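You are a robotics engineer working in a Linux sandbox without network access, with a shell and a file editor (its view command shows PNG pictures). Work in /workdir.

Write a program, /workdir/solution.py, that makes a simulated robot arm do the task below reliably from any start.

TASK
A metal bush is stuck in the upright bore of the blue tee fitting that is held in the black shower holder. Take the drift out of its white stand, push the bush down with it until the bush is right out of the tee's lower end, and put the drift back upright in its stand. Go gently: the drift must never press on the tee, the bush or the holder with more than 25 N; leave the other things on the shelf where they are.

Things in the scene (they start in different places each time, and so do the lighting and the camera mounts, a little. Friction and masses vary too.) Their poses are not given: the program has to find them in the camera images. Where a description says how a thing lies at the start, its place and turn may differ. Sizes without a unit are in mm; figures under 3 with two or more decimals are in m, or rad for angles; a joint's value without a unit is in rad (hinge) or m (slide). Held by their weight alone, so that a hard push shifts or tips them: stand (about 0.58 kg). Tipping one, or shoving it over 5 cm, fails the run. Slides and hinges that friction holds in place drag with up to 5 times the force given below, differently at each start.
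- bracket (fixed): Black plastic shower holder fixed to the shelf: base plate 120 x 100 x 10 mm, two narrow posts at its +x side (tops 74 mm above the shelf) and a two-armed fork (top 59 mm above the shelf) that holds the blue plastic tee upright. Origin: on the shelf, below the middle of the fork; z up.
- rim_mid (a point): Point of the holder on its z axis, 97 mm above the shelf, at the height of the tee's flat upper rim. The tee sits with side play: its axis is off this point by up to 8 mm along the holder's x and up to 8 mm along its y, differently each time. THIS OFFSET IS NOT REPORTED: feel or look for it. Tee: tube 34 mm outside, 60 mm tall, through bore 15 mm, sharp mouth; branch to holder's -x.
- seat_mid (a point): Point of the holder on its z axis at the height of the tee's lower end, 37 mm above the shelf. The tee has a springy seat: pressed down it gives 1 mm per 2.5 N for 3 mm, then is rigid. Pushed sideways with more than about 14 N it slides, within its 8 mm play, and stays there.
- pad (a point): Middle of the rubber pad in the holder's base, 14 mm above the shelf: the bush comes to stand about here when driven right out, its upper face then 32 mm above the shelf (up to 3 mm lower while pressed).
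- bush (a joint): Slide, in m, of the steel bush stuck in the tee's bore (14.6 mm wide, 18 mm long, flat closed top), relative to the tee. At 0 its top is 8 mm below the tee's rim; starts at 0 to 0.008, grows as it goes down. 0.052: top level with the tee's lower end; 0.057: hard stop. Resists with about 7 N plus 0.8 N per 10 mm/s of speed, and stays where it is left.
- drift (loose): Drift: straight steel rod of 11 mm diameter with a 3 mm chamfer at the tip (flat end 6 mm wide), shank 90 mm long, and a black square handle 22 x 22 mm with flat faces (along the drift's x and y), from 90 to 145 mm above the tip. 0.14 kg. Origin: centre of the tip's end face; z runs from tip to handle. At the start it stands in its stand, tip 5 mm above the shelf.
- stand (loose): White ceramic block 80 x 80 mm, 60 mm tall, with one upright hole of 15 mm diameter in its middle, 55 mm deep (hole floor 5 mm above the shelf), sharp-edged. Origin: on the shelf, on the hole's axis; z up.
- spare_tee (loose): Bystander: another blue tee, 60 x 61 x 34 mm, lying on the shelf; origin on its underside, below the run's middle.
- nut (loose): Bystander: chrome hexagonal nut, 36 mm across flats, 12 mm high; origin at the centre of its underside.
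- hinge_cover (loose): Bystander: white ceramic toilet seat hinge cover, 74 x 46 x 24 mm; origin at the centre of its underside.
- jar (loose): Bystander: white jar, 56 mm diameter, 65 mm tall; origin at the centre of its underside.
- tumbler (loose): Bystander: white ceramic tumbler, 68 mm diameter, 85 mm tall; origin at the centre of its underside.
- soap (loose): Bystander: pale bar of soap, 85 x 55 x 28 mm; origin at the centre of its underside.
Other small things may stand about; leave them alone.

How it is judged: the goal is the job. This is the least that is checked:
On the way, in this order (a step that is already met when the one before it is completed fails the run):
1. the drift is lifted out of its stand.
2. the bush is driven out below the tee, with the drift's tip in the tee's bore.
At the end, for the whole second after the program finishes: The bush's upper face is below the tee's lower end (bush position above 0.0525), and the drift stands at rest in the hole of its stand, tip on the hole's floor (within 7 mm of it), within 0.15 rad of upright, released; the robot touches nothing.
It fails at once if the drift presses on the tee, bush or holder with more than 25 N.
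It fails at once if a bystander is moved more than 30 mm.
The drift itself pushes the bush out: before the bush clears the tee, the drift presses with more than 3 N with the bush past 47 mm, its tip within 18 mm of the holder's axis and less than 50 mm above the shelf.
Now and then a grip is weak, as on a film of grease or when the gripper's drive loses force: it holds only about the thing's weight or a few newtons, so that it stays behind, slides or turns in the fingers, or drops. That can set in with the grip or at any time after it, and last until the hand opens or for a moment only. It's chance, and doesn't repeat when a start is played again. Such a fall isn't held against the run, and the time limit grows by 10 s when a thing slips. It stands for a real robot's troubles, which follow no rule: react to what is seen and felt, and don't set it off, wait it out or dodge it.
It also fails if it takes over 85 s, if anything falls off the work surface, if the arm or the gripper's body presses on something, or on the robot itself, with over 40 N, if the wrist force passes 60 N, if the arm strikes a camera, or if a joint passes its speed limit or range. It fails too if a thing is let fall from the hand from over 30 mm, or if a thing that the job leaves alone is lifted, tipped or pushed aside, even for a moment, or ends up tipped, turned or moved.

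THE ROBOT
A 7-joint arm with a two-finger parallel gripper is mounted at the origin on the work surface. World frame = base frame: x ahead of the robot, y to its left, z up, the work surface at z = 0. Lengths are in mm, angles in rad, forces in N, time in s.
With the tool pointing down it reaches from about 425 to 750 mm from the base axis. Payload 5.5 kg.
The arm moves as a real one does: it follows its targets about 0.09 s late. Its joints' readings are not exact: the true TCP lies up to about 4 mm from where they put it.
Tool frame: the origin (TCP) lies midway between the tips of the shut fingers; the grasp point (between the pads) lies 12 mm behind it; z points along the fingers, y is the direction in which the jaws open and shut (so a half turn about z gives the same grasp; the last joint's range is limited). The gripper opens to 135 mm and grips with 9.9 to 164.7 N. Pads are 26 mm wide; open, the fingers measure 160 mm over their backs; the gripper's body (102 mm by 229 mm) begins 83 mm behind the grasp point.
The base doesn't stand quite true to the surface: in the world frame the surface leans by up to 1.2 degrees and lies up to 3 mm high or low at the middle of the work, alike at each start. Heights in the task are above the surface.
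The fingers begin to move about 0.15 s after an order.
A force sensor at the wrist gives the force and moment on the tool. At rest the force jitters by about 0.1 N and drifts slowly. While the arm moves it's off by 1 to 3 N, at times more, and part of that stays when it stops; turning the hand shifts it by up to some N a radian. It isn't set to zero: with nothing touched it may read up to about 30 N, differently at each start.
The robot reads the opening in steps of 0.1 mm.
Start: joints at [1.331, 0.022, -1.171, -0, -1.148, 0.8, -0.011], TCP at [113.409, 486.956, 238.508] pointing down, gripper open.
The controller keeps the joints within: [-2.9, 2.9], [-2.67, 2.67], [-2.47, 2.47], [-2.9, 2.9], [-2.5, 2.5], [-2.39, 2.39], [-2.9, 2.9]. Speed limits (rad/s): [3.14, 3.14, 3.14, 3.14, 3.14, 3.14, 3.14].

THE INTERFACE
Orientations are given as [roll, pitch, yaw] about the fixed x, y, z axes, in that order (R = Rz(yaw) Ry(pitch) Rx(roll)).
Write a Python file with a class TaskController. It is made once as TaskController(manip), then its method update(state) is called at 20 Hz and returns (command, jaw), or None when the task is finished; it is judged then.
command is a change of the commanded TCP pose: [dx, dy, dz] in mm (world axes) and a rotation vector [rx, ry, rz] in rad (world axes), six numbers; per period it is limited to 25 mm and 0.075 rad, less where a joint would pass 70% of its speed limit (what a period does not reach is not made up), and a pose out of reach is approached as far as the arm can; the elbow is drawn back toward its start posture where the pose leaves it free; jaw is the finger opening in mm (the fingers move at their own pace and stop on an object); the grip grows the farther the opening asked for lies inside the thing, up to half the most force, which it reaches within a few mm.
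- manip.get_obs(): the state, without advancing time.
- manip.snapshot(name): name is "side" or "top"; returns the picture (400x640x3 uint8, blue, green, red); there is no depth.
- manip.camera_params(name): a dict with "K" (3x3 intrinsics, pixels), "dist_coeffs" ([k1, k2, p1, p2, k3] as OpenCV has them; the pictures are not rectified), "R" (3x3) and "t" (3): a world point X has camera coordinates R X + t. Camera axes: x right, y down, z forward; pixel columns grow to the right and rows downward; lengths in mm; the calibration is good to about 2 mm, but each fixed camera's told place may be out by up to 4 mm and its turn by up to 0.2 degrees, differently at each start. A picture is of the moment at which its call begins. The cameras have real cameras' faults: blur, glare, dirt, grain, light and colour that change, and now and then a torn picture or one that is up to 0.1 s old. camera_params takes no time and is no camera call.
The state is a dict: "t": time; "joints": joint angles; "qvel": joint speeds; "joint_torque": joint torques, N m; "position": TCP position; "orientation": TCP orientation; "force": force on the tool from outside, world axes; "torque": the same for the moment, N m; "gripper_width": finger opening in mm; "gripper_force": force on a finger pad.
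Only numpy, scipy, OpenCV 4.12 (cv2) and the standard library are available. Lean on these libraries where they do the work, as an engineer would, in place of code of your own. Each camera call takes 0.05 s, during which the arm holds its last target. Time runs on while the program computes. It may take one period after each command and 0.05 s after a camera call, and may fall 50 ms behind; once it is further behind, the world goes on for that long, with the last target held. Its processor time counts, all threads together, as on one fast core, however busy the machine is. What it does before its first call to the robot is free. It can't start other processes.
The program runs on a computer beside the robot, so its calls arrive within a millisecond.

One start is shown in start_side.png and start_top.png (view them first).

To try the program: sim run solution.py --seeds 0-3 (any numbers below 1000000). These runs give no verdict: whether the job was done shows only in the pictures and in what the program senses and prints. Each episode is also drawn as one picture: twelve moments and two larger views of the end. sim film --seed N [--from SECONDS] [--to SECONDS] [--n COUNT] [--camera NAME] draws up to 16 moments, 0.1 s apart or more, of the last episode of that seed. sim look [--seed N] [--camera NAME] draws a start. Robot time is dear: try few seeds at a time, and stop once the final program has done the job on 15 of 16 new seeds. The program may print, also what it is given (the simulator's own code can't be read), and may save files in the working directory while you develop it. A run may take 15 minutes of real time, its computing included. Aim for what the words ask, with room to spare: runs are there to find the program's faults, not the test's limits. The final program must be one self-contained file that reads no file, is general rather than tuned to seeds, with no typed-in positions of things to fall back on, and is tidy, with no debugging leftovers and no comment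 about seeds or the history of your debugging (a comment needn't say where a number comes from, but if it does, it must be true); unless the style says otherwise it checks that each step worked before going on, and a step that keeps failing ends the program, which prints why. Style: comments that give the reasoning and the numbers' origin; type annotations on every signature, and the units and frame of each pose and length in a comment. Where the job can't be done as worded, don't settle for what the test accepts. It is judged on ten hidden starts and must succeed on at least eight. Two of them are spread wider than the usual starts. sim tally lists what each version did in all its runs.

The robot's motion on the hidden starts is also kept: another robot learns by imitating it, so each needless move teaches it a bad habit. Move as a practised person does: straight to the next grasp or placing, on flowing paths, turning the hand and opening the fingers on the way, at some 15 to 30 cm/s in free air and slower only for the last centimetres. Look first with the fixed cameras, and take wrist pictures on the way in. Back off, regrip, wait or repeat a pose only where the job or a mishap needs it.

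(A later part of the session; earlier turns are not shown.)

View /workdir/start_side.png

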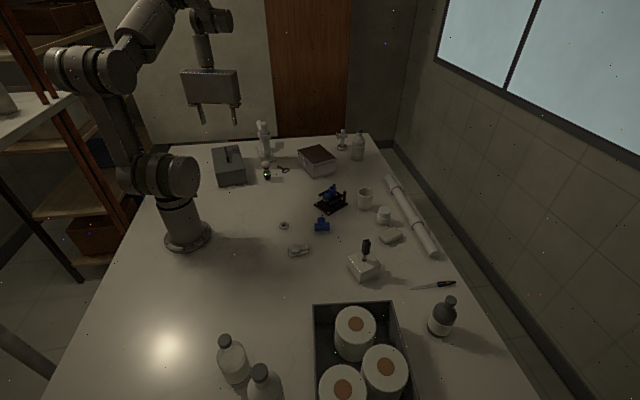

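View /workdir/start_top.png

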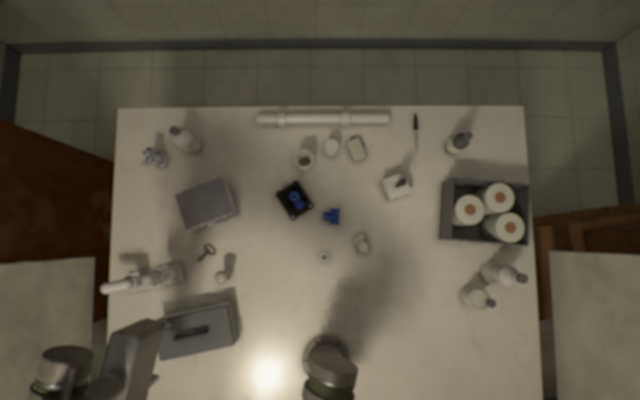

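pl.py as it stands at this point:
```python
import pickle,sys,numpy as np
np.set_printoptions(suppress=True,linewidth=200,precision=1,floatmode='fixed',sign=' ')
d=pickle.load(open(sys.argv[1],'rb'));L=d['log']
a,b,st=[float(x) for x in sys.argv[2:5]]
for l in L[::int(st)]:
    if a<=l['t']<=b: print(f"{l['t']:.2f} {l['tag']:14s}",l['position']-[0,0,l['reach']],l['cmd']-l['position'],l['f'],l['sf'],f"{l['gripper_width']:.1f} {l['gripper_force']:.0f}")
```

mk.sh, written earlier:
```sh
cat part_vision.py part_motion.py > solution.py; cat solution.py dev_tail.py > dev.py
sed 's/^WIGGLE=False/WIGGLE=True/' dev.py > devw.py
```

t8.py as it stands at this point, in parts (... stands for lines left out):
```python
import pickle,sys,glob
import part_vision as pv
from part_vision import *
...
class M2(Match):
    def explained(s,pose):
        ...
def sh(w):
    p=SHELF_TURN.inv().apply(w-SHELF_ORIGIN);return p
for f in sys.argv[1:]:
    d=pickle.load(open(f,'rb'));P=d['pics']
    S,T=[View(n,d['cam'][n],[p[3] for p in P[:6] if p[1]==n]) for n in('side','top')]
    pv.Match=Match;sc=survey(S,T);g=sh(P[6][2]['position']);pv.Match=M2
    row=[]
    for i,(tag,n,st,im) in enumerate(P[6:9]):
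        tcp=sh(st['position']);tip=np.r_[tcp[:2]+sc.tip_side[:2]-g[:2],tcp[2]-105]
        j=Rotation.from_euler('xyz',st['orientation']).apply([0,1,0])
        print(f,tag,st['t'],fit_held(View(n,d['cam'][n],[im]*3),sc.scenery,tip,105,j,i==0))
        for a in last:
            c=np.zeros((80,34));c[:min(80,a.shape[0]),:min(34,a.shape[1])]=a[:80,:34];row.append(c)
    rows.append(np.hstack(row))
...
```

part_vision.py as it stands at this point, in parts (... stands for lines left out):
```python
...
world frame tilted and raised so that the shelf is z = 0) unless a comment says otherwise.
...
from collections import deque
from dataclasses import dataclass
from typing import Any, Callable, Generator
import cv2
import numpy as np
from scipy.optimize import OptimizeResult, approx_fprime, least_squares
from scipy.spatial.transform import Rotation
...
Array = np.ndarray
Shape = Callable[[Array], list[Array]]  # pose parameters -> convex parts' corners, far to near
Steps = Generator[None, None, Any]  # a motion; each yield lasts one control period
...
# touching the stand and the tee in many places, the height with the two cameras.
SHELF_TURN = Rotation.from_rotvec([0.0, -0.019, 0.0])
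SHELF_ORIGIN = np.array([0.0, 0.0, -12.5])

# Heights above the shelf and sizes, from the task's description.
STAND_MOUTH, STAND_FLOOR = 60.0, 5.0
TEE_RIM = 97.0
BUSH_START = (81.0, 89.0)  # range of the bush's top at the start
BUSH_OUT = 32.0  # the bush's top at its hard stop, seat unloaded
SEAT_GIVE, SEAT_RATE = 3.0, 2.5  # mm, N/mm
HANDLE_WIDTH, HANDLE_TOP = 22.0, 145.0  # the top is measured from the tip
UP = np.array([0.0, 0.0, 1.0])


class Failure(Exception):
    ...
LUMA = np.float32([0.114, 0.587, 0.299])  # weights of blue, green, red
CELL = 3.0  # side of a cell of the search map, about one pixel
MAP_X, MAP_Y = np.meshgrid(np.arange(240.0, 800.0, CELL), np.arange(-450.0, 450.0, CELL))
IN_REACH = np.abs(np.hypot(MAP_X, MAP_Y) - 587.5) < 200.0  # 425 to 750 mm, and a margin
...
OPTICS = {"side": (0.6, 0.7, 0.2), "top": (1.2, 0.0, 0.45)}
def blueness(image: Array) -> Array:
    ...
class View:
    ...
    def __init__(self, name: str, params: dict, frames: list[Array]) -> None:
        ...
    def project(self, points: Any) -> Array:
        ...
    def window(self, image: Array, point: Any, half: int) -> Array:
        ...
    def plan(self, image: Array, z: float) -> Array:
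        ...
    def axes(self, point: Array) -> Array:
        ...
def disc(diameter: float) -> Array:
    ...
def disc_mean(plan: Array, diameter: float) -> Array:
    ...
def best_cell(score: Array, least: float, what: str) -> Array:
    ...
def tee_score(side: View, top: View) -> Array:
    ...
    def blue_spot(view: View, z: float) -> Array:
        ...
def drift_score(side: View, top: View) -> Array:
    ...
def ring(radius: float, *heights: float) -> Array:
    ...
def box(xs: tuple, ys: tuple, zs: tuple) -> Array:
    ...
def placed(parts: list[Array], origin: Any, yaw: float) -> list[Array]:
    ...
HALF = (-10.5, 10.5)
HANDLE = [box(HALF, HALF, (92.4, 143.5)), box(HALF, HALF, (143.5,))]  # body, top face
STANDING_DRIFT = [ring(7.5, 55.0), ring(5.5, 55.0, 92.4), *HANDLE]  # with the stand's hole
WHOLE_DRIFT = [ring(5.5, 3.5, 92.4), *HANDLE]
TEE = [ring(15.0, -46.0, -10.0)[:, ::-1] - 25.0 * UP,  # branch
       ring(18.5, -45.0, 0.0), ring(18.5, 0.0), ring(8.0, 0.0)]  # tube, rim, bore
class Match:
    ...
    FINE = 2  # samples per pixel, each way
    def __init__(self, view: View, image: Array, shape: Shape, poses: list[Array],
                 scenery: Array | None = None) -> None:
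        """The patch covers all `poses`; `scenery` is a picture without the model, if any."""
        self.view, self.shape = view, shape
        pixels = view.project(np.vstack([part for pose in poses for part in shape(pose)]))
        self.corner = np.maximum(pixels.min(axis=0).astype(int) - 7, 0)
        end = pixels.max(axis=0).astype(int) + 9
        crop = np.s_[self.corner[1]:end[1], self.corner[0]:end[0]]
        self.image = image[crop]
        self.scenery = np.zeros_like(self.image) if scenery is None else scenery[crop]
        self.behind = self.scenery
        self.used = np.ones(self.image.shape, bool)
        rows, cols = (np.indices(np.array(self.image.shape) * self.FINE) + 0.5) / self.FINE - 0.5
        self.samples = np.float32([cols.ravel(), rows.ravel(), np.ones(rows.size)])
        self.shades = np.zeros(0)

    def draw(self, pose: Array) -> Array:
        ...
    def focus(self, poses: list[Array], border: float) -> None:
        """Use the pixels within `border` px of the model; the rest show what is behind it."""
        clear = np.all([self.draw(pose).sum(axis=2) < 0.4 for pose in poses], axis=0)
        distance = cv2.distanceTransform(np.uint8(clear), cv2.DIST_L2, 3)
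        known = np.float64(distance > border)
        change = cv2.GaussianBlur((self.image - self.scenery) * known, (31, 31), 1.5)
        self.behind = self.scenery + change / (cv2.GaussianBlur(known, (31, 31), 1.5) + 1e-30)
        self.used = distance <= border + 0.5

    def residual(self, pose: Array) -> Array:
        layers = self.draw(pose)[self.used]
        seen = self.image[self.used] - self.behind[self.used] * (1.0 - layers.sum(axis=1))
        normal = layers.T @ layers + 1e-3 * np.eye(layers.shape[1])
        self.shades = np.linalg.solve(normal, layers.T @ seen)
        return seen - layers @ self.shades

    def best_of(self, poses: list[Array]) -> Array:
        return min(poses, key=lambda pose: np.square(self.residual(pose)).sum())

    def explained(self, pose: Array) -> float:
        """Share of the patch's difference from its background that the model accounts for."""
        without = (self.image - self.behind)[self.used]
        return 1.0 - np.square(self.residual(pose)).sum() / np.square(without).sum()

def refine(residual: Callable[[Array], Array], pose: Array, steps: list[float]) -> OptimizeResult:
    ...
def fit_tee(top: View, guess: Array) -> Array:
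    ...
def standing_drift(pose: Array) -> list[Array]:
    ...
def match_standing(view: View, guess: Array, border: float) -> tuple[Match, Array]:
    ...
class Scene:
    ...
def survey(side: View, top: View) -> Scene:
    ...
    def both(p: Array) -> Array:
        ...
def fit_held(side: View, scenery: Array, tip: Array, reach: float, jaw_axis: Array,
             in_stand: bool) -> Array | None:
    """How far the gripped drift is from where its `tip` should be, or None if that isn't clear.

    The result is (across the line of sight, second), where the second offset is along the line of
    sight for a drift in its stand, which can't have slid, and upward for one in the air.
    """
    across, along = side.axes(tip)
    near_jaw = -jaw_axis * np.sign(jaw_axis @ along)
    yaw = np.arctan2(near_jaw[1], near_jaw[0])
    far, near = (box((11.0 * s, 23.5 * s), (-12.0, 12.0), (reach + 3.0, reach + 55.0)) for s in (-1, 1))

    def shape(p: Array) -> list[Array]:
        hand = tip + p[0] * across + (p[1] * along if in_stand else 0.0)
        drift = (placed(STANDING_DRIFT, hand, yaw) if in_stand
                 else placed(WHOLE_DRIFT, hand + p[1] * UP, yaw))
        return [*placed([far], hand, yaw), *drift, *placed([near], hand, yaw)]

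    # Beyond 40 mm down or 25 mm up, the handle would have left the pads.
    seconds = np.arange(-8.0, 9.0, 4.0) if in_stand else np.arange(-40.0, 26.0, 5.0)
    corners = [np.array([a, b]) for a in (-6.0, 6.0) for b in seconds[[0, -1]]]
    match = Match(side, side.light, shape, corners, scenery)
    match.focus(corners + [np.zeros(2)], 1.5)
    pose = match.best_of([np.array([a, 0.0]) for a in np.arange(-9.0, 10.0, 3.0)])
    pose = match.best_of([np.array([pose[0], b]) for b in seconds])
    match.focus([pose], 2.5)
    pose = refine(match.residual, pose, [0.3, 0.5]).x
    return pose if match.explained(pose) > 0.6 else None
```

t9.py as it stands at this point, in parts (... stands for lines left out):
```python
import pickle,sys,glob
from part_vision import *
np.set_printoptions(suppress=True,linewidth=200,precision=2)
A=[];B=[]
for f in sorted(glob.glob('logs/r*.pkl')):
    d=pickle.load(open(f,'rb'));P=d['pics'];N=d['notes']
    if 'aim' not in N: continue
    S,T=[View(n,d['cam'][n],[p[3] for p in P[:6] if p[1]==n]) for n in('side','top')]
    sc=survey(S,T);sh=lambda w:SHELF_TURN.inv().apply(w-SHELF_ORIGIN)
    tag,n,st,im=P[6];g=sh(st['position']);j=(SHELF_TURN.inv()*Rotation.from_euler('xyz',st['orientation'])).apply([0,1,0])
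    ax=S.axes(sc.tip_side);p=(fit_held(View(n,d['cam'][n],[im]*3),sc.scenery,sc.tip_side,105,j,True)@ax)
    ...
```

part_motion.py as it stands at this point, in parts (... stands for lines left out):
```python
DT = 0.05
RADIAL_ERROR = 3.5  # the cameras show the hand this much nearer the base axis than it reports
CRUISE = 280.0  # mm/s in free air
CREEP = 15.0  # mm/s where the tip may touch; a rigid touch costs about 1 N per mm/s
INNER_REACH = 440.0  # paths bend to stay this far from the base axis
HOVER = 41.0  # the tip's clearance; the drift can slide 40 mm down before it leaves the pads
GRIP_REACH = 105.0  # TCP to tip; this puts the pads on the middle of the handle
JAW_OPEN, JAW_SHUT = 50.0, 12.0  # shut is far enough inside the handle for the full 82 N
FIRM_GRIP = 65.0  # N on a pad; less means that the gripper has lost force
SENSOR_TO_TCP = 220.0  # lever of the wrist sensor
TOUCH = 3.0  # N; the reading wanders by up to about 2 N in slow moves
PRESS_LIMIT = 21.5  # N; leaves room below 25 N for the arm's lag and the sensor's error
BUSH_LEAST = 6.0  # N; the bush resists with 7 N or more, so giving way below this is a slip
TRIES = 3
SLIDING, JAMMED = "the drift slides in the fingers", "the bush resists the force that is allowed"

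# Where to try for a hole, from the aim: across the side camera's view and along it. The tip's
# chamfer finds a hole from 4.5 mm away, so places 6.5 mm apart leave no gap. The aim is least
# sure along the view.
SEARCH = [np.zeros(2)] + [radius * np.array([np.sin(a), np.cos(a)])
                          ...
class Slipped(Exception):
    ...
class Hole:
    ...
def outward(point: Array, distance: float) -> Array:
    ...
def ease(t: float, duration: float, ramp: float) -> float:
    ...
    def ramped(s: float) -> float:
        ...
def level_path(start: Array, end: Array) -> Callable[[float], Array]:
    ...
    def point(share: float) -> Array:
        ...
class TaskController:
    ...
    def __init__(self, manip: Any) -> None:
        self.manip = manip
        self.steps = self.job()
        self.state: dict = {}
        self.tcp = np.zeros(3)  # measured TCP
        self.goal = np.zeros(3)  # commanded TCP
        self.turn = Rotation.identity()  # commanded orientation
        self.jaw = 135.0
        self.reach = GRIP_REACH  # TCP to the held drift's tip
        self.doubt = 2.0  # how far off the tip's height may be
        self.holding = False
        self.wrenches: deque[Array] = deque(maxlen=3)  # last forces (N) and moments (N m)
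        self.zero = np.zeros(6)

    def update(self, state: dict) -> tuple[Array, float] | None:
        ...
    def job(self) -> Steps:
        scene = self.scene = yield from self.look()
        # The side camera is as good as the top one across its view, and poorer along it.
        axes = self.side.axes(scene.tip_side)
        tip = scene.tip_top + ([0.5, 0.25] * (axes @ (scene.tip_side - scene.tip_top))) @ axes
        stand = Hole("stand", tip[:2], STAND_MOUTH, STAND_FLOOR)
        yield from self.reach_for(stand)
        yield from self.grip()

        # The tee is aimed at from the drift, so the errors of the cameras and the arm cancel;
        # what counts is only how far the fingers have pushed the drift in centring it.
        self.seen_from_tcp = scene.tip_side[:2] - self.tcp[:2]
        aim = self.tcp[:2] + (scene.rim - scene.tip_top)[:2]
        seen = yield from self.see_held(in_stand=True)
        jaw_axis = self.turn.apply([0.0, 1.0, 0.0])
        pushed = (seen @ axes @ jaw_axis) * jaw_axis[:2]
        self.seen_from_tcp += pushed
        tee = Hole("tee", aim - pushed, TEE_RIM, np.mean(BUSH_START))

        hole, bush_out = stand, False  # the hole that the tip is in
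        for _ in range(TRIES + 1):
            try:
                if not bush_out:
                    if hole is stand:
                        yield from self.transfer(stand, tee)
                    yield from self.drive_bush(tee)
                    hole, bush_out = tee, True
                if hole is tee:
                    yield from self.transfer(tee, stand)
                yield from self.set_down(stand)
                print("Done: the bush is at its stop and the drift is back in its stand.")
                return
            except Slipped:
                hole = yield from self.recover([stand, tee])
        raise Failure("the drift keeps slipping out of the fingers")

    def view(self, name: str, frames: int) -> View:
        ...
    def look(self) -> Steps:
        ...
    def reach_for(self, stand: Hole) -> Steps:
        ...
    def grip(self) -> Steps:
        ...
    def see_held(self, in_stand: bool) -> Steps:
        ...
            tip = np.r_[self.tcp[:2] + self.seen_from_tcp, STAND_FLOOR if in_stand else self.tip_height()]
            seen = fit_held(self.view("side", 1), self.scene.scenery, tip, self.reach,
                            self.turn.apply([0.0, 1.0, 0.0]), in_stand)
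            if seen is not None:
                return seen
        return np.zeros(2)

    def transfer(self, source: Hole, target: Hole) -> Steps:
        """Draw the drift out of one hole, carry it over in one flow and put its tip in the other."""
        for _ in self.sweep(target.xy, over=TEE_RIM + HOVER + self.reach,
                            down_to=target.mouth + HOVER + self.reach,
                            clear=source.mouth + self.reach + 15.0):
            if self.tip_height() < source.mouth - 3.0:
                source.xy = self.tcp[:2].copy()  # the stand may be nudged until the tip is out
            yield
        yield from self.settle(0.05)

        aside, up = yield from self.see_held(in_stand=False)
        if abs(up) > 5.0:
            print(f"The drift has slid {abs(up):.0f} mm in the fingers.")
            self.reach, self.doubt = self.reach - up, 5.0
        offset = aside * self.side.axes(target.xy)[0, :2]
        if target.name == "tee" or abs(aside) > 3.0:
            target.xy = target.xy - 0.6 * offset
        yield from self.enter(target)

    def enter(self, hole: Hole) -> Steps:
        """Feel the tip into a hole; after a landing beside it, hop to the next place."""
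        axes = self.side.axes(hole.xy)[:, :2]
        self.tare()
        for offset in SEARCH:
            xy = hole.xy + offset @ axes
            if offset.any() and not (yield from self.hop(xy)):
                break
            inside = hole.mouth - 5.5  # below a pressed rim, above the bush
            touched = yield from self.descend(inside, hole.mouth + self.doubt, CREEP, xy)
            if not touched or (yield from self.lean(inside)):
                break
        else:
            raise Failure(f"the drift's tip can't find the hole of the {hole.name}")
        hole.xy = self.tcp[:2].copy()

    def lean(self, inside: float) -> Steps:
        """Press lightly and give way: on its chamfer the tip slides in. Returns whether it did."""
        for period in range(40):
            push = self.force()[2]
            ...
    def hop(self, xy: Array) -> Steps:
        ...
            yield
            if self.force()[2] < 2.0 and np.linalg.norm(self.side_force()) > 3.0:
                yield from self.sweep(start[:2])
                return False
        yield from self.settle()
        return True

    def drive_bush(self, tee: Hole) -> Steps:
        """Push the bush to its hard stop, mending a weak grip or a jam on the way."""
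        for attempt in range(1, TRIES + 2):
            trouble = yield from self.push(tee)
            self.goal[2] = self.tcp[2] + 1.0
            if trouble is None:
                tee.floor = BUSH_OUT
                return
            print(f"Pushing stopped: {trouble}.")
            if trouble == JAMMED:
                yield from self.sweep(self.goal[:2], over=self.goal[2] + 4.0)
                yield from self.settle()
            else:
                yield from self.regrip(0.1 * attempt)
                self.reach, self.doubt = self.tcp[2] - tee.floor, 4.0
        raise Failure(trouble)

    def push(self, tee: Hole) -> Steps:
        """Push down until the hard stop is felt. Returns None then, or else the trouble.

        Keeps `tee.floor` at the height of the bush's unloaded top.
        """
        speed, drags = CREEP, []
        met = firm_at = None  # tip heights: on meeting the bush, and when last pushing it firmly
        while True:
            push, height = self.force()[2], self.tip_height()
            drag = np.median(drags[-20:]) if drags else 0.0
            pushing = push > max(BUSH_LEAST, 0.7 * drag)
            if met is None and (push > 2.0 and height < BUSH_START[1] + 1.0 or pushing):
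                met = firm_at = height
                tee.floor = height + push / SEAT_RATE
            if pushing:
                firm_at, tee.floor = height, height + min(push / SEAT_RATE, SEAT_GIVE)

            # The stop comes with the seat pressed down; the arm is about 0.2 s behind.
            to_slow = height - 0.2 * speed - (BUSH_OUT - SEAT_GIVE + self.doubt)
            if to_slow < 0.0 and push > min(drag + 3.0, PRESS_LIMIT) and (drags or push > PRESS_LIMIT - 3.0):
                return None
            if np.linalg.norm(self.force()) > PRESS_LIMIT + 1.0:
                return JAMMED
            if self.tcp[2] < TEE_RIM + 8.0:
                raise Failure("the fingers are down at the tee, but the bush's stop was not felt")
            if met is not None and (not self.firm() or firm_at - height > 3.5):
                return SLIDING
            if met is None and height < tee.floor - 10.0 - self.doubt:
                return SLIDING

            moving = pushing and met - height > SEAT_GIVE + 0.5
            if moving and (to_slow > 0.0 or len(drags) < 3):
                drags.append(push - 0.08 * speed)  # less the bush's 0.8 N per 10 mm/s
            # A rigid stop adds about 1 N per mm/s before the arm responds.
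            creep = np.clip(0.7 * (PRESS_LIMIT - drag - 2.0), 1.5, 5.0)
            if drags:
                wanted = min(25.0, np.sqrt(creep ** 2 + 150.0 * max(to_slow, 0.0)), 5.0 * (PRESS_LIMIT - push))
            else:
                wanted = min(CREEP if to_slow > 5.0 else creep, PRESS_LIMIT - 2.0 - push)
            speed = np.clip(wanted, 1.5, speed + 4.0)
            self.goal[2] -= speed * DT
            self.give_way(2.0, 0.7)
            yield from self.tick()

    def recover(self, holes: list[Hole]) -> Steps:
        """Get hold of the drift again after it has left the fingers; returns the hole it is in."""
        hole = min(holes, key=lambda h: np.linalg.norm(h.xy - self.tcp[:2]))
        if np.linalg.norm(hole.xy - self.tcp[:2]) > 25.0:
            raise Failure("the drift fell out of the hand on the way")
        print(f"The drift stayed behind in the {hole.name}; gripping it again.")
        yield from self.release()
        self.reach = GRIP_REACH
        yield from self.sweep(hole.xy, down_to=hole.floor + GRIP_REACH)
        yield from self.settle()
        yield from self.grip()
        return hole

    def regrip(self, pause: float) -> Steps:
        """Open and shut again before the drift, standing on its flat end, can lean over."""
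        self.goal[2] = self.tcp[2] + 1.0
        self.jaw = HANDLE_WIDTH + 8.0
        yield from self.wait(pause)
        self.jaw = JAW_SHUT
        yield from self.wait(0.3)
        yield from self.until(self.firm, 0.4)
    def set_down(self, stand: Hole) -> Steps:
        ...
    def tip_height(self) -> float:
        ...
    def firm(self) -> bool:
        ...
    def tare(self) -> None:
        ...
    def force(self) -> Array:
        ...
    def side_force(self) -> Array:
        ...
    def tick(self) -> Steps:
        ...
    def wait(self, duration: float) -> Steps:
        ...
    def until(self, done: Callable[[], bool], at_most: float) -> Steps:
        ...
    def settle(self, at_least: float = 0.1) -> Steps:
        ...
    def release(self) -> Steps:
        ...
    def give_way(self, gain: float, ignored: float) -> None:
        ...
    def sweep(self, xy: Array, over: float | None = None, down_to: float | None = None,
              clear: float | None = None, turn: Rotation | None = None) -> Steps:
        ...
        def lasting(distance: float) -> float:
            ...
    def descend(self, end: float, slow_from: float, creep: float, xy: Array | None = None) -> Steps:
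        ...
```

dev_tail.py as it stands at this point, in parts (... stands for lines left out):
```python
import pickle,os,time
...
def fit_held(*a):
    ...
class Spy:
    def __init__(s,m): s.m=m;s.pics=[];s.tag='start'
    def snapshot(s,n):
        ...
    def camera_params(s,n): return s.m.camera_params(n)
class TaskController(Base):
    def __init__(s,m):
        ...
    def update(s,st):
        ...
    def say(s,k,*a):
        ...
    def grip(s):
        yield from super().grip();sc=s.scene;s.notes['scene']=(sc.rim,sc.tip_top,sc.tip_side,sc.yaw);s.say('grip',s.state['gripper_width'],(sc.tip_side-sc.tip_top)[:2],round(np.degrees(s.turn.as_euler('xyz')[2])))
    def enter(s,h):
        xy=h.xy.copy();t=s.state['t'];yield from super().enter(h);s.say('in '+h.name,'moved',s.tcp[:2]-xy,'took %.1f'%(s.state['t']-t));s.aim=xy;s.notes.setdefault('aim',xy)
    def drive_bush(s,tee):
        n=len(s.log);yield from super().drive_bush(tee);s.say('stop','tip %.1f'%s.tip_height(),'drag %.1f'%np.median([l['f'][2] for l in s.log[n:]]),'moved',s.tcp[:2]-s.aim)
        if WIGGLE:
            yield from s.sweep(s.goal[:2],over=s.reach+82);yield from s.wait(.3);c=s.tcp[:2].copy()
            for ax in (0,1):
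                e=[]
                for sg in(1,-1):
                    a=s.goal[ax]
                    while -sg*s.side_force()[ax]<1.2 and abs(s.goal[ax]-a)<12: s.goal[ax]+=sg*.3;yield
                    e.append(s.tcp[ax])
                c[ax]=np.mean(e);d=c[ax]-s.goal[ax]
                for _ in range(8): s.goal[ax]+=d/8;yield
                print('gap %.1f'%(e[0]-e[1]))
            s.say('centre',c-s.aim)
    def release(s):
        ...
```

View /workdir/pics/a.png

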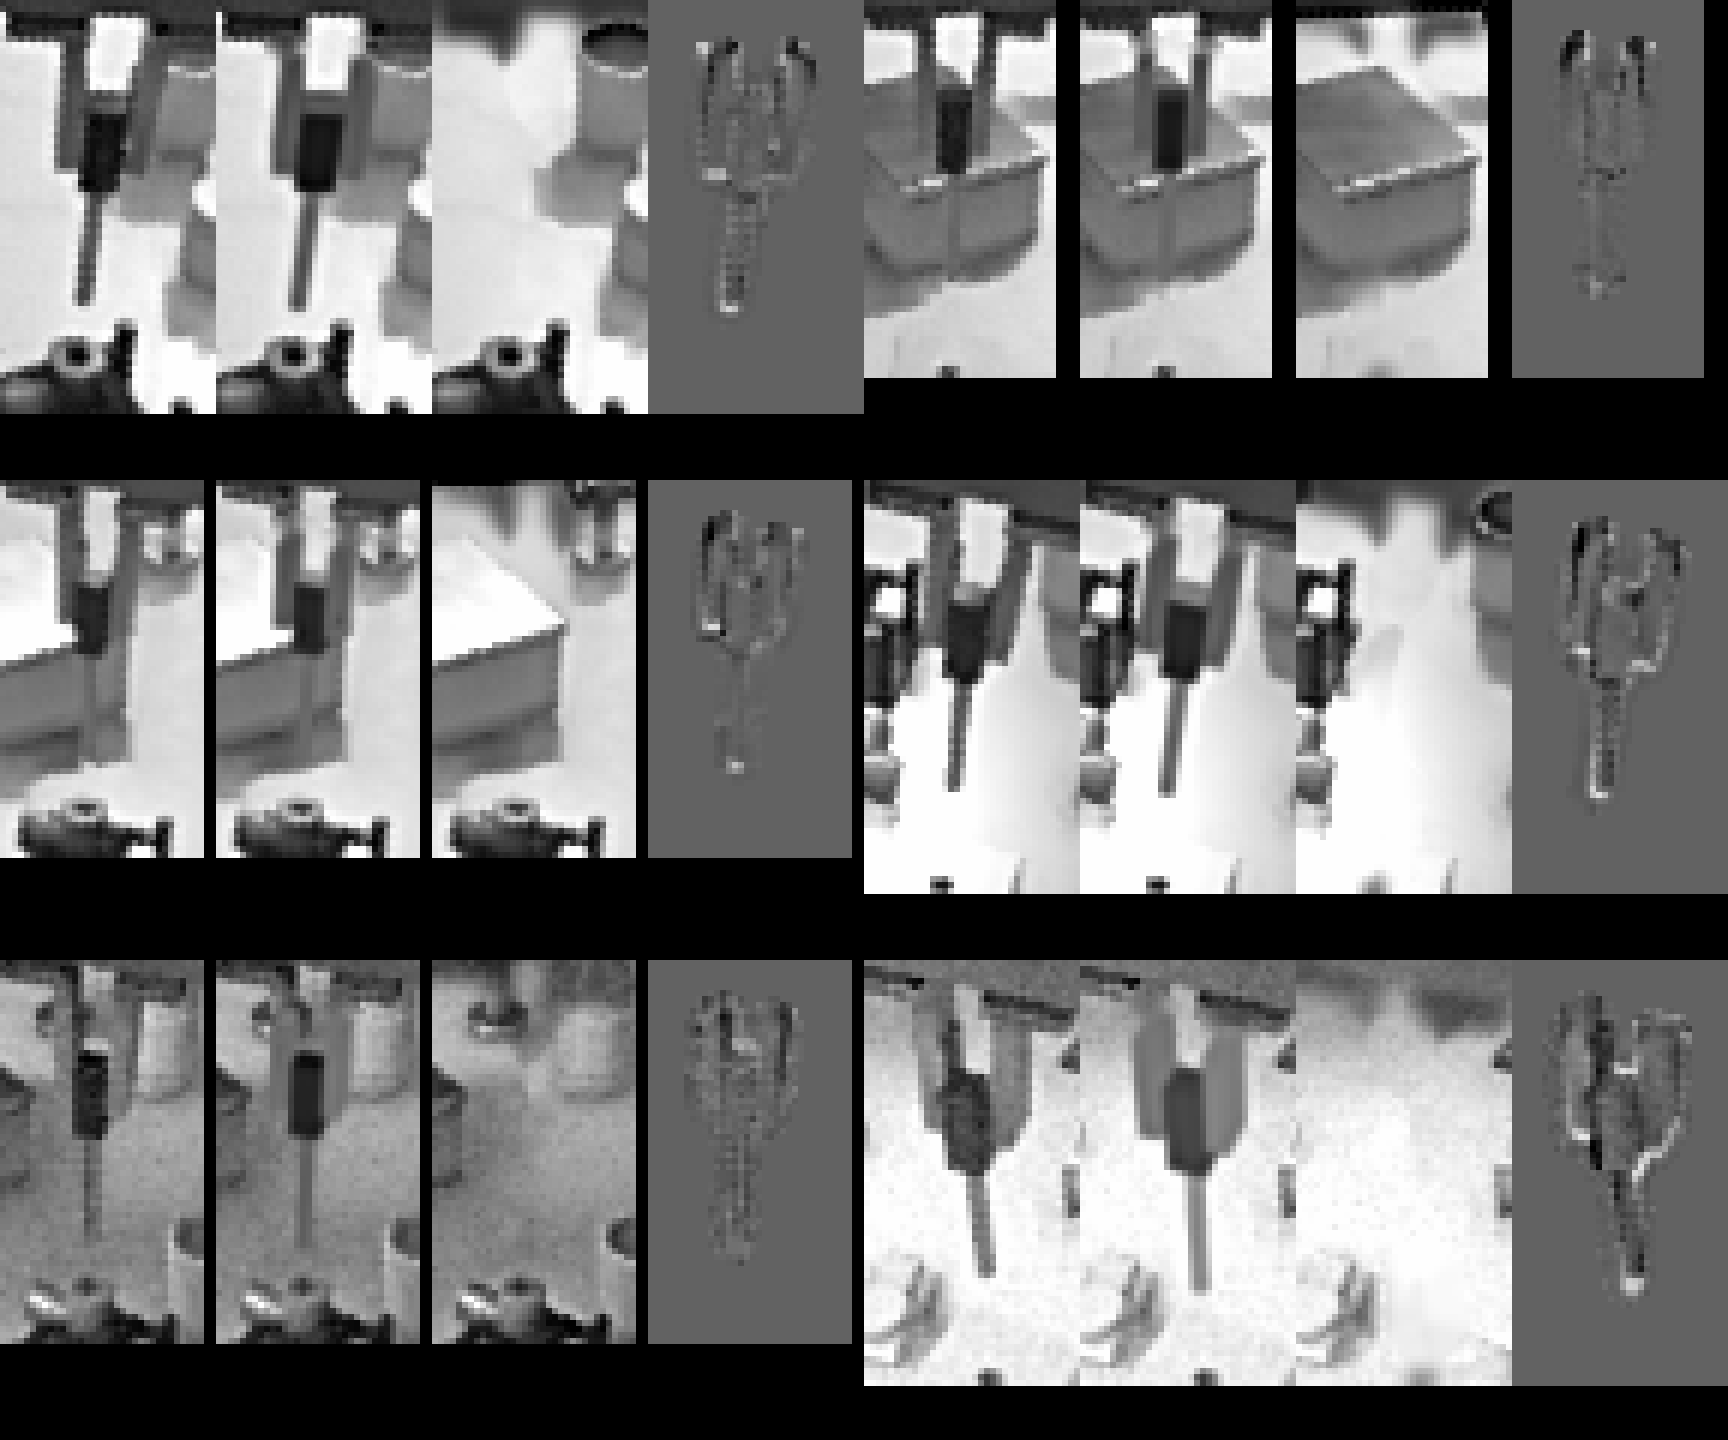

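```bash
cd /workdir; sed -i 's/rows.append(np.hstack(row))/rows.append(np.hstack(row+[row[0]*0]*(9-len(row))))/' t8.py; python3 t8.py logs/r18243383.pkl logs/r18250753.pkl logs/r18297430.pkl >/dev/null
```

View /workdir/pics/a.png

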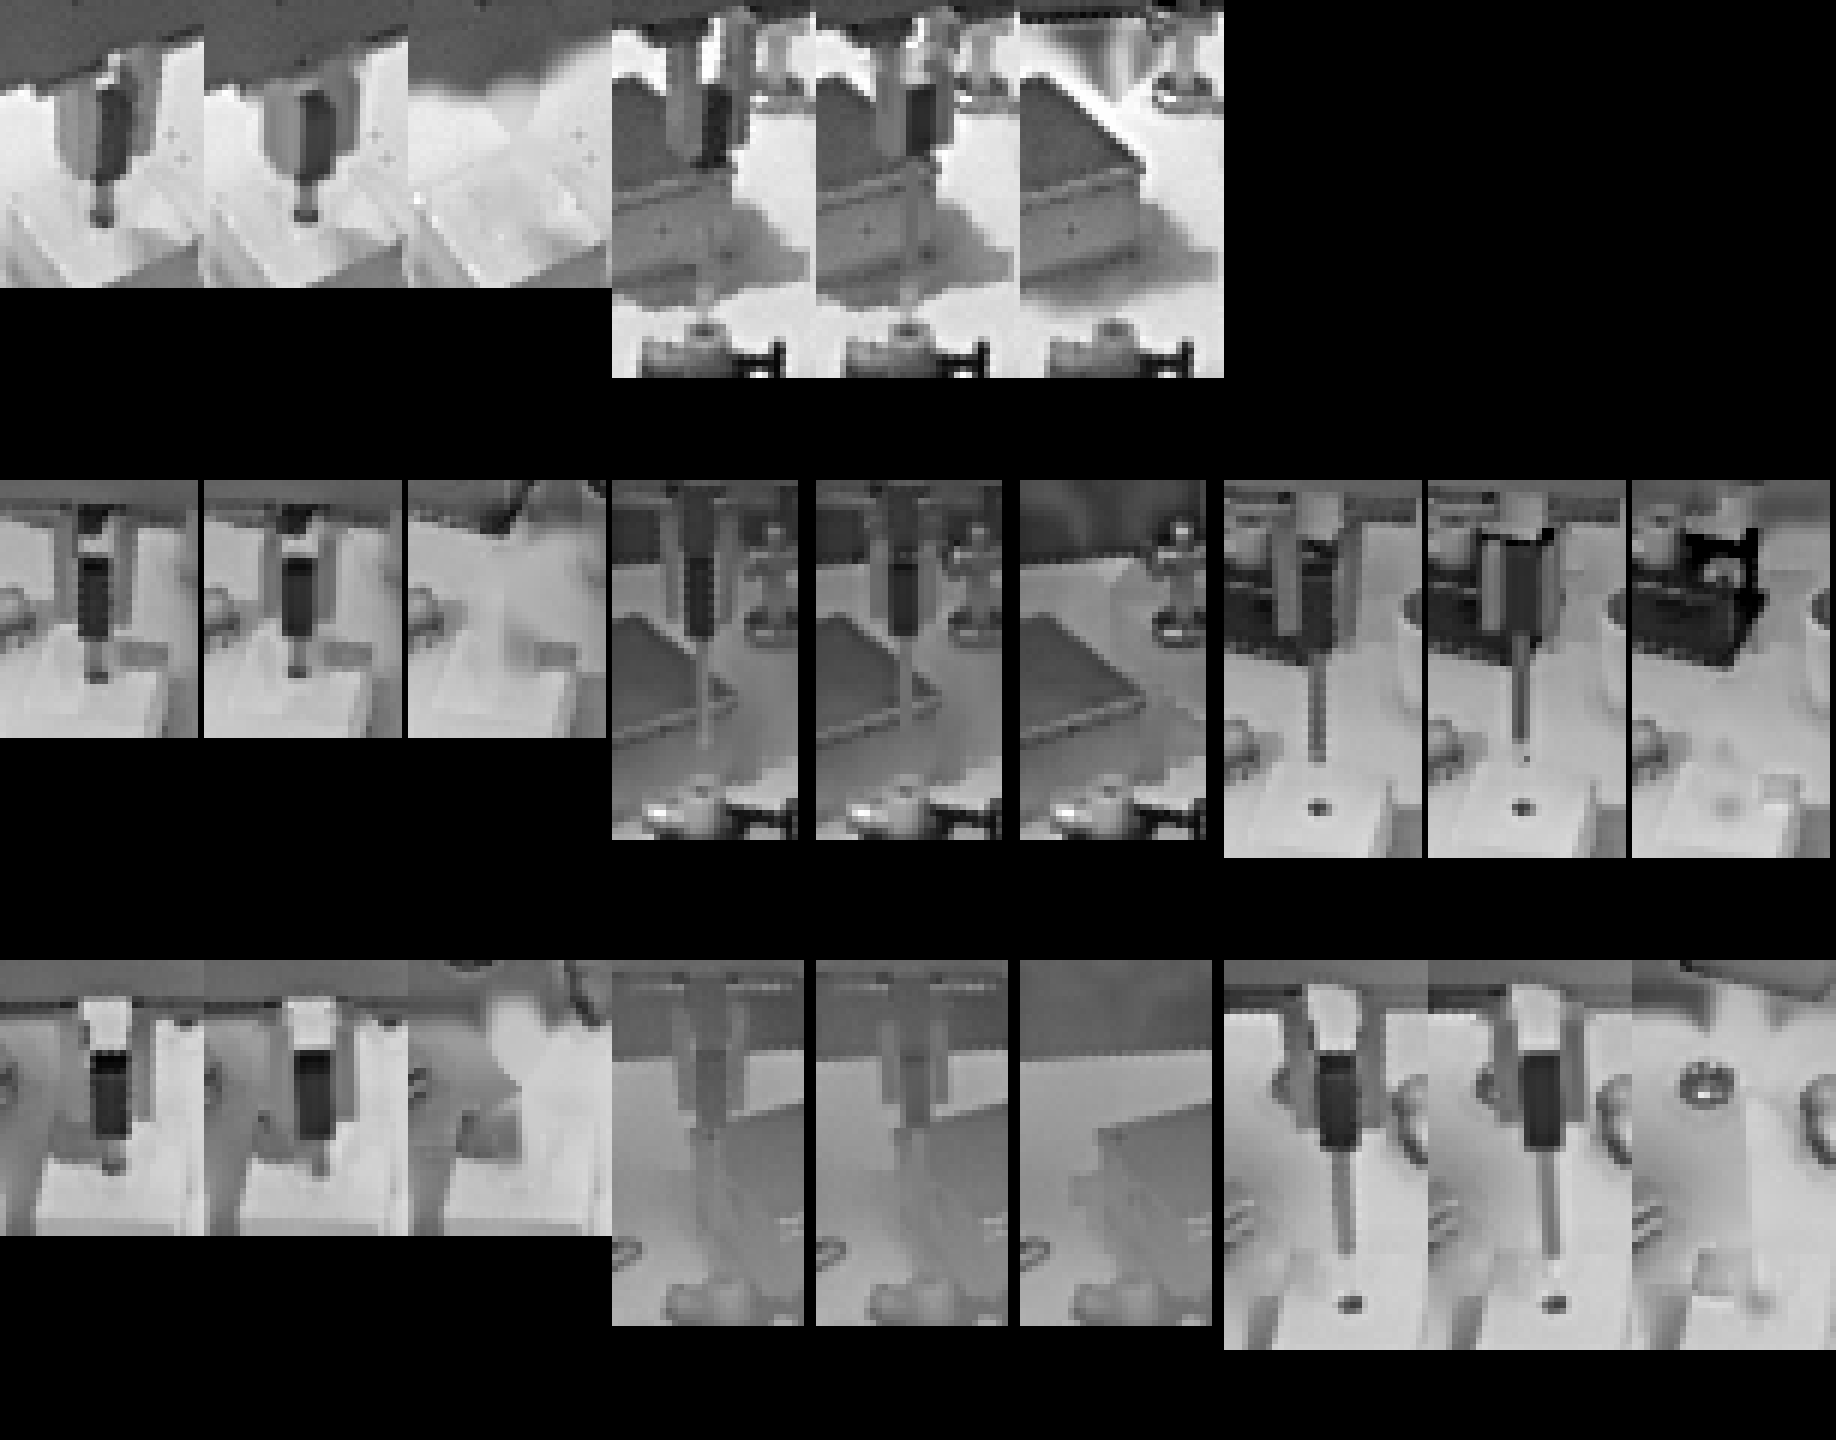

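```bash
cd /workdir; python3 pl.py logs/r18292524.pkl 3 8 1 | awk '{print $1,$2,$NF}' | uniq -f2
python3 - <<'E'
def rep(a,b):
    global s
    assert s.count(a)==1,(s.count(a),a)
    s=s.replace(a,b)
s=open('part_vision.py').read()
rep('''        self.scenery = np.zeros_like(self.image) if scenery is None else scenery[crop]
        self.behind = self.scenery
''','''        self.scenery = np.ones_like(self.image) if scenery is None else scenery[crop] + 0.2
        self.behind = np.zeros_like(self.image)
''')
rep('''        change = cv2.GaussianBlur((self.image - self.scenery) * known, (31, 31), 1.5)
        self.behind = self.scenery + change / (cv2.GaussianBlur(known, (31, 31), 1.5) + 1e-30)
''','''        # Shadows and exposure scale the scenery; the 0.2 keeps the ratio tame where it is black.
        now, before = (cv2.GaussianBlur(known * image, (31, 31), 1.5)
                       for image in (self.image + 0.2, self.scenery))
        self.behind = self.scenery * now / (before + 1e-30) - 0.2
''')
rep('''    def best_of(self, poses: list[Array]) -> Array:
        return min(poses, key=lambda pose: np.square(self.residual(pose)).sum())
''','''    def misfit(self, pose: Array) -> float:
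        return np.abs(self.residual(pose)).sum()

    def best_of(self, poses: list[Array]) -> Array:
        return min(poses, key=self.misfit)
''')
a=s.index("    # Beyond 40 mm down")
s=s[:a]+'''    # In the air the drift can only slide down, and after 40 mm it has left the pads.
    seconds = np.arange(-8.0, 9.0, 4.0) if in_stand else np.arange(-40.0, 5.0, 4.0)
    corners = [np.array([a, b]) for a in (-6.0, 6.0) for b in seconds[[0, -1]]]
    match = Match(side, side.light, shape, corners, scenery)
    match.focus(corners + [np.zeros(2)], 1.5)
    still = match.best_of([np.array([a, 0.0]) for a in np.arange(-9.0, 10.0, 3.0)])
    moved = match.best_of([np.array([still[0], b]) for b in seconds])
    match.focus([still, moved], 2.0)
    pose = refine(match.residual, still, [0.3, 0.5]).x
    # Clutter behind the hand can mimic a slide, so a slide has to fit clearly better.
    if abs(moved[1] - pose[1]) > 4.0:
        moved = refine(match.residual, moved, [0.3, 0.5]).x
        pose = moved if match.misfit(moved) < 0.85 * match.misfit(pose) else pose
    return pose if match.explained(pose) > 0.6 else None
'''
rep("BUSH_START = (81.0, 89.0)  # range of the bush's top at the start","BUSH_LOWEST = 81.0  # the bush's top starts here or up to 8 mm higher")
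open('part_vision.py','w').write(s)
E
cat > t10.py <<'E'
import pickle,sys,glob,time
from part_vision import *
np.set_printoptions(suppress=True,linewidth=200,precision=1)
sh=lambda w:SHELF_TURN.inv().apply(w-SHELF_ORIGIN)
for f in sorted(glob.glob('logs/r*.pkl')):
    d=pickle.load(open(f,'rb'));P=d['pics']
    if 'aim' not in d['notes']: continue
    S,T=[View(n,d['cam'][n],[p[3] for p in P[:6] if p[1]==n]) for n in('side','top')]
    sc=survey(S,T);g=sh(P[6][2]['position']);off=np.zeros(3);out=[]
    for i,(tag,n,st,im) in enumerate(P[6:9]):
        if 'see_he' not in tag and i: continue
        tcp=sh(st['position']);tip=np.r_[tcp[:2]+sc.tip_side[:2]-g[:2],tcp[2]-g[2]+5]+off
        j=Rotation.from_euler('xyz',st['orientation']).apply([0,1,0]);V=View(n,d['cam'][n],[im]*3)
        r=fit_held(V,sc.scenery,tip,105,j,i==0);out.append(r)
        if i==0: off=r@S.axes(tip)
        else:
            # pretend the drift was expected higher: the same as a slide
            out+=[np.round([(fit_held(V,sc.scenery,tip+s*UP,105-s,j,False) if 1 else 0) for s in(12,25)][k][1]) for k in(0,1)]+['|']
    print(f[5:-4],*out)
E
python3 t10.py
```

```text
3.02 reach_/sweep 0
3.62 see_he 81
3.88 transf 20
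r17975865 [-4.2 -2. ] [-1.4 -1.2] -4.0 -16.0 | [ 0.6 -0.4] -12.0 -25.0 |
r17978973 [-4.2  0.3] [ 0.6 -0.1] -12.0 -25.0 | [-0.3 -0.9] -13.0 -24.0 |
r17979144 [-2.2  0.6] [1.2 2.4] -9.0 -23.0 | [-1.4  0.5] -11.0 -21.0 |
r17979724 [-3.7  3.4] [0.7 0.1] -1.0 -13.0 | [-0.8  2.3] -0.0 -6.0 |
r18053870 [-2.5 -3. ] [-0.9 -1.2] -13.0 -26.0 | [0.1 0.1] -12.0 -25.0 |
r18243383 [-0.6  2.1] [-1.2  2.5] -0.0 -12.0 |
r18246545 [ 0.8 -0.9] [ 0.8 -1.7] -14.0 -13.0 | [ 0.7 -1.6] -13.0 -27.0 |
r18247810 [-1.2 -1.9] [0.5 4.6] -8.0 -18.0 | [-0.2  0.3] -12.0 -22.0 |
r18250753 [-2.4  4. ] [-1.9  1.5] -10.0 -22.0 | [-0.6  1.9] -11.0 -24.0 |
r18292524 [-0.2  1.5] [ 0.1 -0.3] -12.0 -25.0 | [0.  0.1] -12.0 -25.0 |
r18294020 [ 1.  -0.1] [1.3 0.2] -12.0 -19.0 | [-0.  -1.9] -14.0 -27.0 |
r18297430 [ 1.4 -4.8] [-0.5  0.1] -14.0 -26.0 | [-0.3  0.4] -12.0 -25.0 |
r18300339 [-0.6  2.7] [-0.8  2.5] -10.0 -23.0 | [-0.8 -0.1] -12.0 -25.0 |
```

```bash
cd /workdir; python3 - <<'E'
def rep(a,b):
    global s
    assert s.count(a)==1,(s.count(a),a)
    s=s.replace(a,b)
s=open('part_motion.py').read()
rep("np.mean(BUSH_START)","BUSH_LOWEST")
rep("        self.seen_from_tcp += pushed\n","        self.seen_from_tcp += (seen @ axes)[:2]\n")
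rep('''        pushed = (seen @ axes @ jaw_axis)''','''        # Along the pads the handle may only have leaned, with the tip left where it was.
        pushed = (seen @ axes @ jaw_axis)''')
a=s.index("    def transfer(");b=s.index("    def enter(")
s=s[:a]+'''    def transfer(self, source: Hole, target: Hole) -> Steps:
        """Take the drift from one hole and put its tip in the other."""
        for attempt in range(1, TRIES + 1):
            if (yield from self.carry(source, target)):
                break
            print(f"The grip has lost force; gripping again in the {source.name}.")
            yield from self.regrip(0.1 * attempt)
        else:
            raise Failure("the gripper keeps losing force")

        aside, up = yield from self.see_held(in_stand=False)
        if up < -6.0:  # less than this is within the picture's error
            print(f"The drift has slid about {-up:.0f} mm down in the fingers.")
            self.reach, self.doubt = self.reach - up, 12.0
        # The way back into the stand is known by feel, unless the drift has turned in the fingers.
        if target.name == "tee" or abs(aside) > 3.0:
            target.xy = target.xy - 0.6 * aside * self.side.axes(target.xy)[0, :2]
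        yield from self.enter(target)

    def carry(self, source: Hole, target: Hole) -> Steps:
        """Up, over and to rest above the target in one flow; False if the grip fails at once."""
        seat = self.tcp[2]
        for _ in self.sweep(target.xy, over=TEE_RIM + HOVER + self.reach,
                            down_to=target.mouth + HOVER + self.reach,
                            clear=source.mouth + self.reach + 15.0):
            if self.tcp[2] < seat + 4.0 and not self.firm():
                return False
            if self.tip_height() < source.mouth - 3.0:
                source.xy = self.tcp[:2].copy()  # the stand may be nudged until the tip is out
            yield
        yield from self.settle(0.05)
        return True

'''+s[b:]
rep('''            inside = hole.mouth - 5.5  # below a pressed rim, above the bush
''','')
rep('''        self.tare()
        for offset in SEARCH:''','''        inside = hole.mouth - 3.5 - self.doubt  # below a pressed rim; if in no doubt, above the bush
        self.tare()
        for offset in SEARCH:''')
a=s.index("    def drive_bush(");b=s.index("    def recover(")
s=s[:a]+'''    def drive_bush(self, tee: Hole) -> Steps:
        """Push the bush to its hard stop, mending a weak grip or a jam on the way."""
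        for attempt in range(1, TRIES + 2):
            try:
                trouble = yield from self.push(tee)
            except Slipped:  # the hand has run down past the handle
                tee.floor = max(self.tcp[2] - 72.0, BUSH_OUT)
                raise
            self.goal[2] = self.tcp[2] + 1.0
            if trouble is None:
                tee.floor = BUSH_OUT
                self.reach, self.doubt = self.tcp[2] - (BUSH_OUT - SEAT_GIVE), DOUBT
                return
            print(f"Pushing stopped: {trouble}.")
            if trouble == SLIDING:
                yield from self.regrip(0.1 * attempt)
                tee.floor -= 1.5  # the bush may have gone on for one more period
                self.reach = self.tcp[2] - tee.floor
                continue
            yield from self.sweep(self.goal[:2], over=self.goal[2] + 7.0)
            yield from self.settle()
            if tee.floor > BUSH_LOWEST - 2.0:  # what never moved may have been the rim
                self.reach, self.doubt = self.reach - (TEE_RIM - BUSH_LOWEST), DOUBT
                yield from self.enter(tee)
        raise Failure(trouble)

    def push(self, tee: Hole) -> Steps:
        """Push down until the hard stop is felt. Returns None then, or else the trouble.

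        Heights count from the first touch, with the bush taken to be as low as it can be
        (`tee.floor`, kept up to date). So the stop never comes early, wherever the handle is held.
        """
        speed, height = CREEP, self.tip_height()
        drags: list[float] = []  # the bush's friction, without its 0.8 N per 10 mm/s
        met = firm_at = None  # tip heights: on meeting the bush, and when last pushing it firmly
        while True:
            push = self.force()[2]
            sunk = np.clip(push / SEAT_RATE, 0.0, SEAT_GIVE)
            friction = push - 0.08 * max(height - self.tip_height(), 0.0) / DT
            drag = np.median(drags[-20:]) if drags else 0.0
            if met is None and push > 2.0:
                met = firm_at = tee.floor - sunk
                self.reach = self.tcp[2] - met
            elif push < 1.0 and not drags:  # it was only a brush with the wall
                met = None
            height = self.tip_height()
            pushing = friction > max(BUSH_LEAST, 0.65 * drag)
            if pushing:
                firm_at, tee.floor = height, min(tee.floor, height + sunk)

            # The stop comes with the seat pressed down; the arm is about 0.2 s behind.
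            to_slow = height - 0.2 * speed - (BUSH_OUT - SEAT_GIVE + 0.5)
            if to_slow < 1.0 and push > min(drag + 3.5 if drags else np.inf, PRESS_LIMIT - 1.0):
                return None
            if np.linalg.norm(self.force()) > PRESS_LIMIT:
                return JAMMED
            if self.tcp[2] < TEE_RIM + 8.0:
                raise Slipped
            if met is None and height < tee.floor - 20.0:
                return SLIDING
            if met is not None and (not self.firm() or firm_at - height > 3.5):
                return SLIDING

            if pushing and met - height > SEAT_GIVE:
                drags.append(friction)
            # A rigid stop adds up to 1 N per mm/s before the arm responds.
            slow = np.clip(PRESS_LIMIT - drag - 2.5, 1.5, 6.0)
            if drags:
                wanted = min(25.0, np.sqrt(slow ** 2 + 150.0 * max(to_slow, 0.0)), 5.0 * (PRESS_LIMIT - push))
            else:
                wanted = min(CREEP if to_slow > 5.0 else slow, PRESS_LIMIT - 1.5 - push)
            speed = np.clip(wanted, 1.5, speed + 4.0)
            self.goal[2] -= speed * DT
            self.give_way(2.0, 0.7)
            yield from self.tick()

'''+s[b:]
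rep("self.doubt = 2.0  # how far off the tip's height may be","self.doubt = DOUBT")
rep("TRIES = 3\n","DOUBT = 2.0  # how far off the tip's height may be while nothing has slipped\nTRIES = 3\n")
rep("PRESS_LIMIT = 21.5","PRESS_LIMIT = 21.0")
rep("BUSH_LEAST = 6.0  # N; the bush resists with 7 N or more, so giving way below this is a slip","BUSH_LEAST = 5.5  # N; the bush resists with about 7 N or more, so giving way below this is a slip")
rep("        self.reach = GRIP_REACH\n        yield from self.sweep(hole.xy","        self.reach, self.doubt = GRIP_REACH, DOUBT\n        yield from self.sweep(hole.xy")
open('part_motion.py','w').write(s)
s=open('dev_tail.py').read()
s=s.replace("'tip %.1f'%s.tip_height(),'drag","'reach %.1f'%s.reach,'drag")
open('dev_tail.py','w').write(s)
E
for f in r18053870 r18246545 r18297430; do python3 - $f <<'E'
import pickle,sys,numpy as np
L=[l for l in pickle.load(open(f'/workdir/logs/{sys.argv[1]}.pkl','rb'))['log'] if 'push' in l['tag']]
z=np.array([l['position'][2] for l in L]);f=np.array([l['f'][2] for l in L])
print((f[1:]+.08*np.diff(z)/.05).round(1))
E
done
sh mk.sh; sim run dev.py --seeds 10-11 | grep -v drawn;sim run dev.py --seeds 17-20 | grep -v drawn
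```

```text
[-0.9 -1.2 -1.4 -1.1 -0.6 -1.3 -0.3  2.1  2.9  4.5  6.9  6.8  7.   7.
  7.3  7.3  7.1  7.3  7.2  6.7  6.8  6.9  6.7  6.8  6.6  7.   6.7  7.2
  6.8  6.7  6.8  6.8  6.9  7.1  6.6  6.8  7.   7.2  7.2  7.1  6.7  6.7
  6.5  6.5  6.9  6.8  7.   7.2  7.4  6.9  6.9  6.7  6.5  6.7  6.7  6.8
  6.5  7.   6.8  6.6  6.8  6.5  6.6  6.6  6.7  6.6  6.7]
[-1.1 -1.5 -1.  -1.  -1.2 -1.2 -1.2 -1.  -1.  -1.3 -0.5  1.2  2.3  3.8
  5.5  7.5  7.5  7.4  7.3  7.4  7.8  7.6  7.7  7.4  7.4  7.5  7.2  7.7
  7.6  7.6  7.5  7.4  7.3  7.3  7.3  7.6  7.3  7.4  7.5  7.1  7.2  7.4
  7.4  7.5  7.3  7.1  7.2  7.4  7.   7.4  7.5  7.5  7.3  7.2  7.4  7.4
  7.3  7.1  7.3  7.3  7.2  7.1  7.5  7.5  7.6  7.1  7.3  7.1  7.3  7.5
  7.2  7.3]
[-1.  -0.8 -1.4 -1.  -1.4 -1.3 -1.3 -1.1 -0.8 -1.1 -1.4 -0.8 -0.6  0.6
  1.7  3.1  4.7  7.6  7.8  7.3  7.6  7.3  7.7  7.9  7.7  7.8  7.6  7.3
  7.4  7.7  7.8  7.7  7.7  7.3  7.2  7.5  7.5  7.9  7.9  7.6  7.8  7.7
  7.5  7.5  7.9  7.6  7.7  7.5  7.5  7.4  7.8  7.4  7.8  7.6  7.8  7.4
  7.2  7.2  7.1  7.2  7.1  7.3  7.3  7.3  7.3  7.5  7.3  7.5  7.8  7.7
  7.8  7.6  7.5  9.1]
seed 10: ran (21.4 s, 0.4 s of it while the program computed)
  peaks (forces smoothed over 0.04 s; joint_speed as a share of its limit): {'wrist_N': 15.54, 'joint_speed': 0.32}
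  printed:
    5.1 grip [ 530.7 -225.8  110.6] 21.903 [4.  4.4] -72
    held [-0.5  2.1]
    held [-1.5  1.4]
    9.5 in tee [583.7 128.2 196.3] moved [-0.1  0.5] took 1.6
    13.0 stop [583.4 127.9 134. ] reach 105.0 drag 13.4 moved [-0.4  0.2]
    held [0.1 1.6]
    17.5 in stand [ 531.6 -225.7  159. ] moved [0.  0.1] took 1.7
    18.8 release [ 531.6 -225.9  110.6] tip 5.6
    Done: the bush is at its stop and the drift is back in its stand.
    /workdir/logs/r18647123.pkl maxF 14.6 q7 2.31 mingrip 82
seed 11: ran (20.76 s, 0.26 s of it while the program computed)
  peaks (forces smoothed over 0.04 s; joint_speed as a share of its limit): {'wrist_N': 13.86, 'joint_speed': 0.22}
  printed:
    4.7 grip [582.  -67.  110.8] 21.605 [6.3 4.8] -108
    held [-2.4  4. ]
    held [-2.4  1.3]
    8.8 in tee [597.  216.7 196.4] moved [-0.2  0.9] took 1.6
    12.8 stop [596.2 216.6 134.2] reach 105.2 drag 13.0 moved [-0.9  0.9]
    held [-0.5  0.7]
    17.0 in stand [582.5 -66.9 159.4] moved [0.1 0. ] took 1.6
    18.3 release [582.5 -67.  110.7] tip 5.6
    Done: the bush is at its stop and the drift is back in its stand.
    /workdir/logs/r18649983.pkl maxF 14.7 q7 1.39 mingrip 82
2 run
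seed 17: ran (21.93 s, 0.38 s of it while the program computed)
  peaks (forces smoothed over 0.04 s; joint_speed as a share of its limit): {'wrist_N': 15.7, 'joint_speed': 0.29}
  printed:
    4.8 grip [ 479.  -156.5  110.6] 21.753999999999998 [5.1 0.4] -92
    held [-0.8  1.3]
    The grip has lost force; gripping again in the stand.
    held [-0.2 -1.6]
    9.6 in tee [536.9 167.9 196.1] moved [0.1 0.5] took 1.7
    13.8 stop [536.5 167.6 136.9] reach 107.9 drag 13.4 moved [-0.3  0.1]
    held [-0.2 -1. ]
    18.1 in stand [ 479.4 -156.2  162.3] moved [0.1 0.1] took 1.6
    19.4 release [ 479.6 -156.   113.5] tip 5.6
    Done: the bush is at its stop and the drift is back in its stand.
    /workdir/logs/r18724806.pkl maxF 14.8 q7 1.88 mingrip 0
seed 18: ran (24.51 s, 0.61 s of it while the program computed)
  peaks (forces smoothed over 0.04 s; joint_speed as a share of its limit): {'wrist_N': 16.47, 'joint_speed': 0.41}
  printed:
    3.8 release [457.7 229.3 110.6] tip 5.6
    5.4 release [457.9 228.6 109.7] tip 4.7
    7.0 grip [458.1 228.7 110.1] 23.243999999999996 [-0.7  7.8] -134
    held [0.  0.1]
    held [ 2.  -1.2]
    11.5 in tee [608.3 -96.2 196.1] moved [ 0.6 -0. ] took 1.7
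    16.0 stop [608.3 -97.3 133.7] reach 104.7 drag 13.2 moved [ 0.6 -1.1]
    held [-0.1 -0.3]
    20.5 in stand [458.6 229.1 158.8] moved [0.  0.6] took 1.7
    21.9 release [458.9 228.8 109.8] tip 5.1
    Done: the bush is at its stop and the drift is back in its stand.
    /workdir/logs/r18727917.pkl maxF 15.1 q7 1.54 mingrip 78
seed 19: ran (20.92 s, 0.38 s of it while the program computed)
  peaks (forces smoothed over 0.04 s; joint_speed as a share of its limit): {'wrist_N': 16.98, 'joint_speed': 0.2}
  printed:
    4.4 grip [573.6 108.4 110.6] 21.605 [-1.3 -0.6] -105
    held [0.7 0.2]
    held [ 1.1 -2. ]
    8.7 in tee [ 488.2 -243.1  196.5] moved [0.1 0.2] took 1.6
    12.6 stop [ 487.7 -243.3  134.4] reach 105.4 drag 13.1 moved [-0.5 -0. ]
    held [-0.4 -1.4]
    17.1 in stand [574.5 108.8 159.5] moved [0.1 0.4] took 1.7
    18.4 release [574.5 109.  110.6] tip 5.1
    Done: the bush is at its stop and the drift is back in its stand.
    /workdir/logs/r18712373.pkl maxF 14.7 q7 1.79 mingrip 82
seed 20: ran (20.49 s, 0.29 s of it while the program computed)
  peaks (forces smoothed over 0.04 s; joint_speed as a share of its limit): {'wrist_N': 14.67, 'joint_speed': 0.31}
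  printed:
    4.1 grip [409.2 146.4 110.5] 22.200999999999997 [-0.5 -2.2] -77
    held [1.1 0.3]
    held [1.1 1.3]
    8.5 in tee [ 436.2 -248.2  196.4] moved [0.1 0.3] took 1.6
    12.1 stop [ 435.7 -248.4  134.2] reach 105.2 drag 11.8 moved [-0.4  0.1]
    held [-0.7 -0. ]
    16.6 in stand [409.3 146.2 159.2] moved [0.  0.6] took 1.6
    18.0 release [409.5 145.9 110.4] tip 5.2
    Done: the bush is at its stop and the drift is back in its stand.
    /workdir/logs/r18720821.pkl maxF 13.0 q7 2.35 mingrip 82
4 run
```

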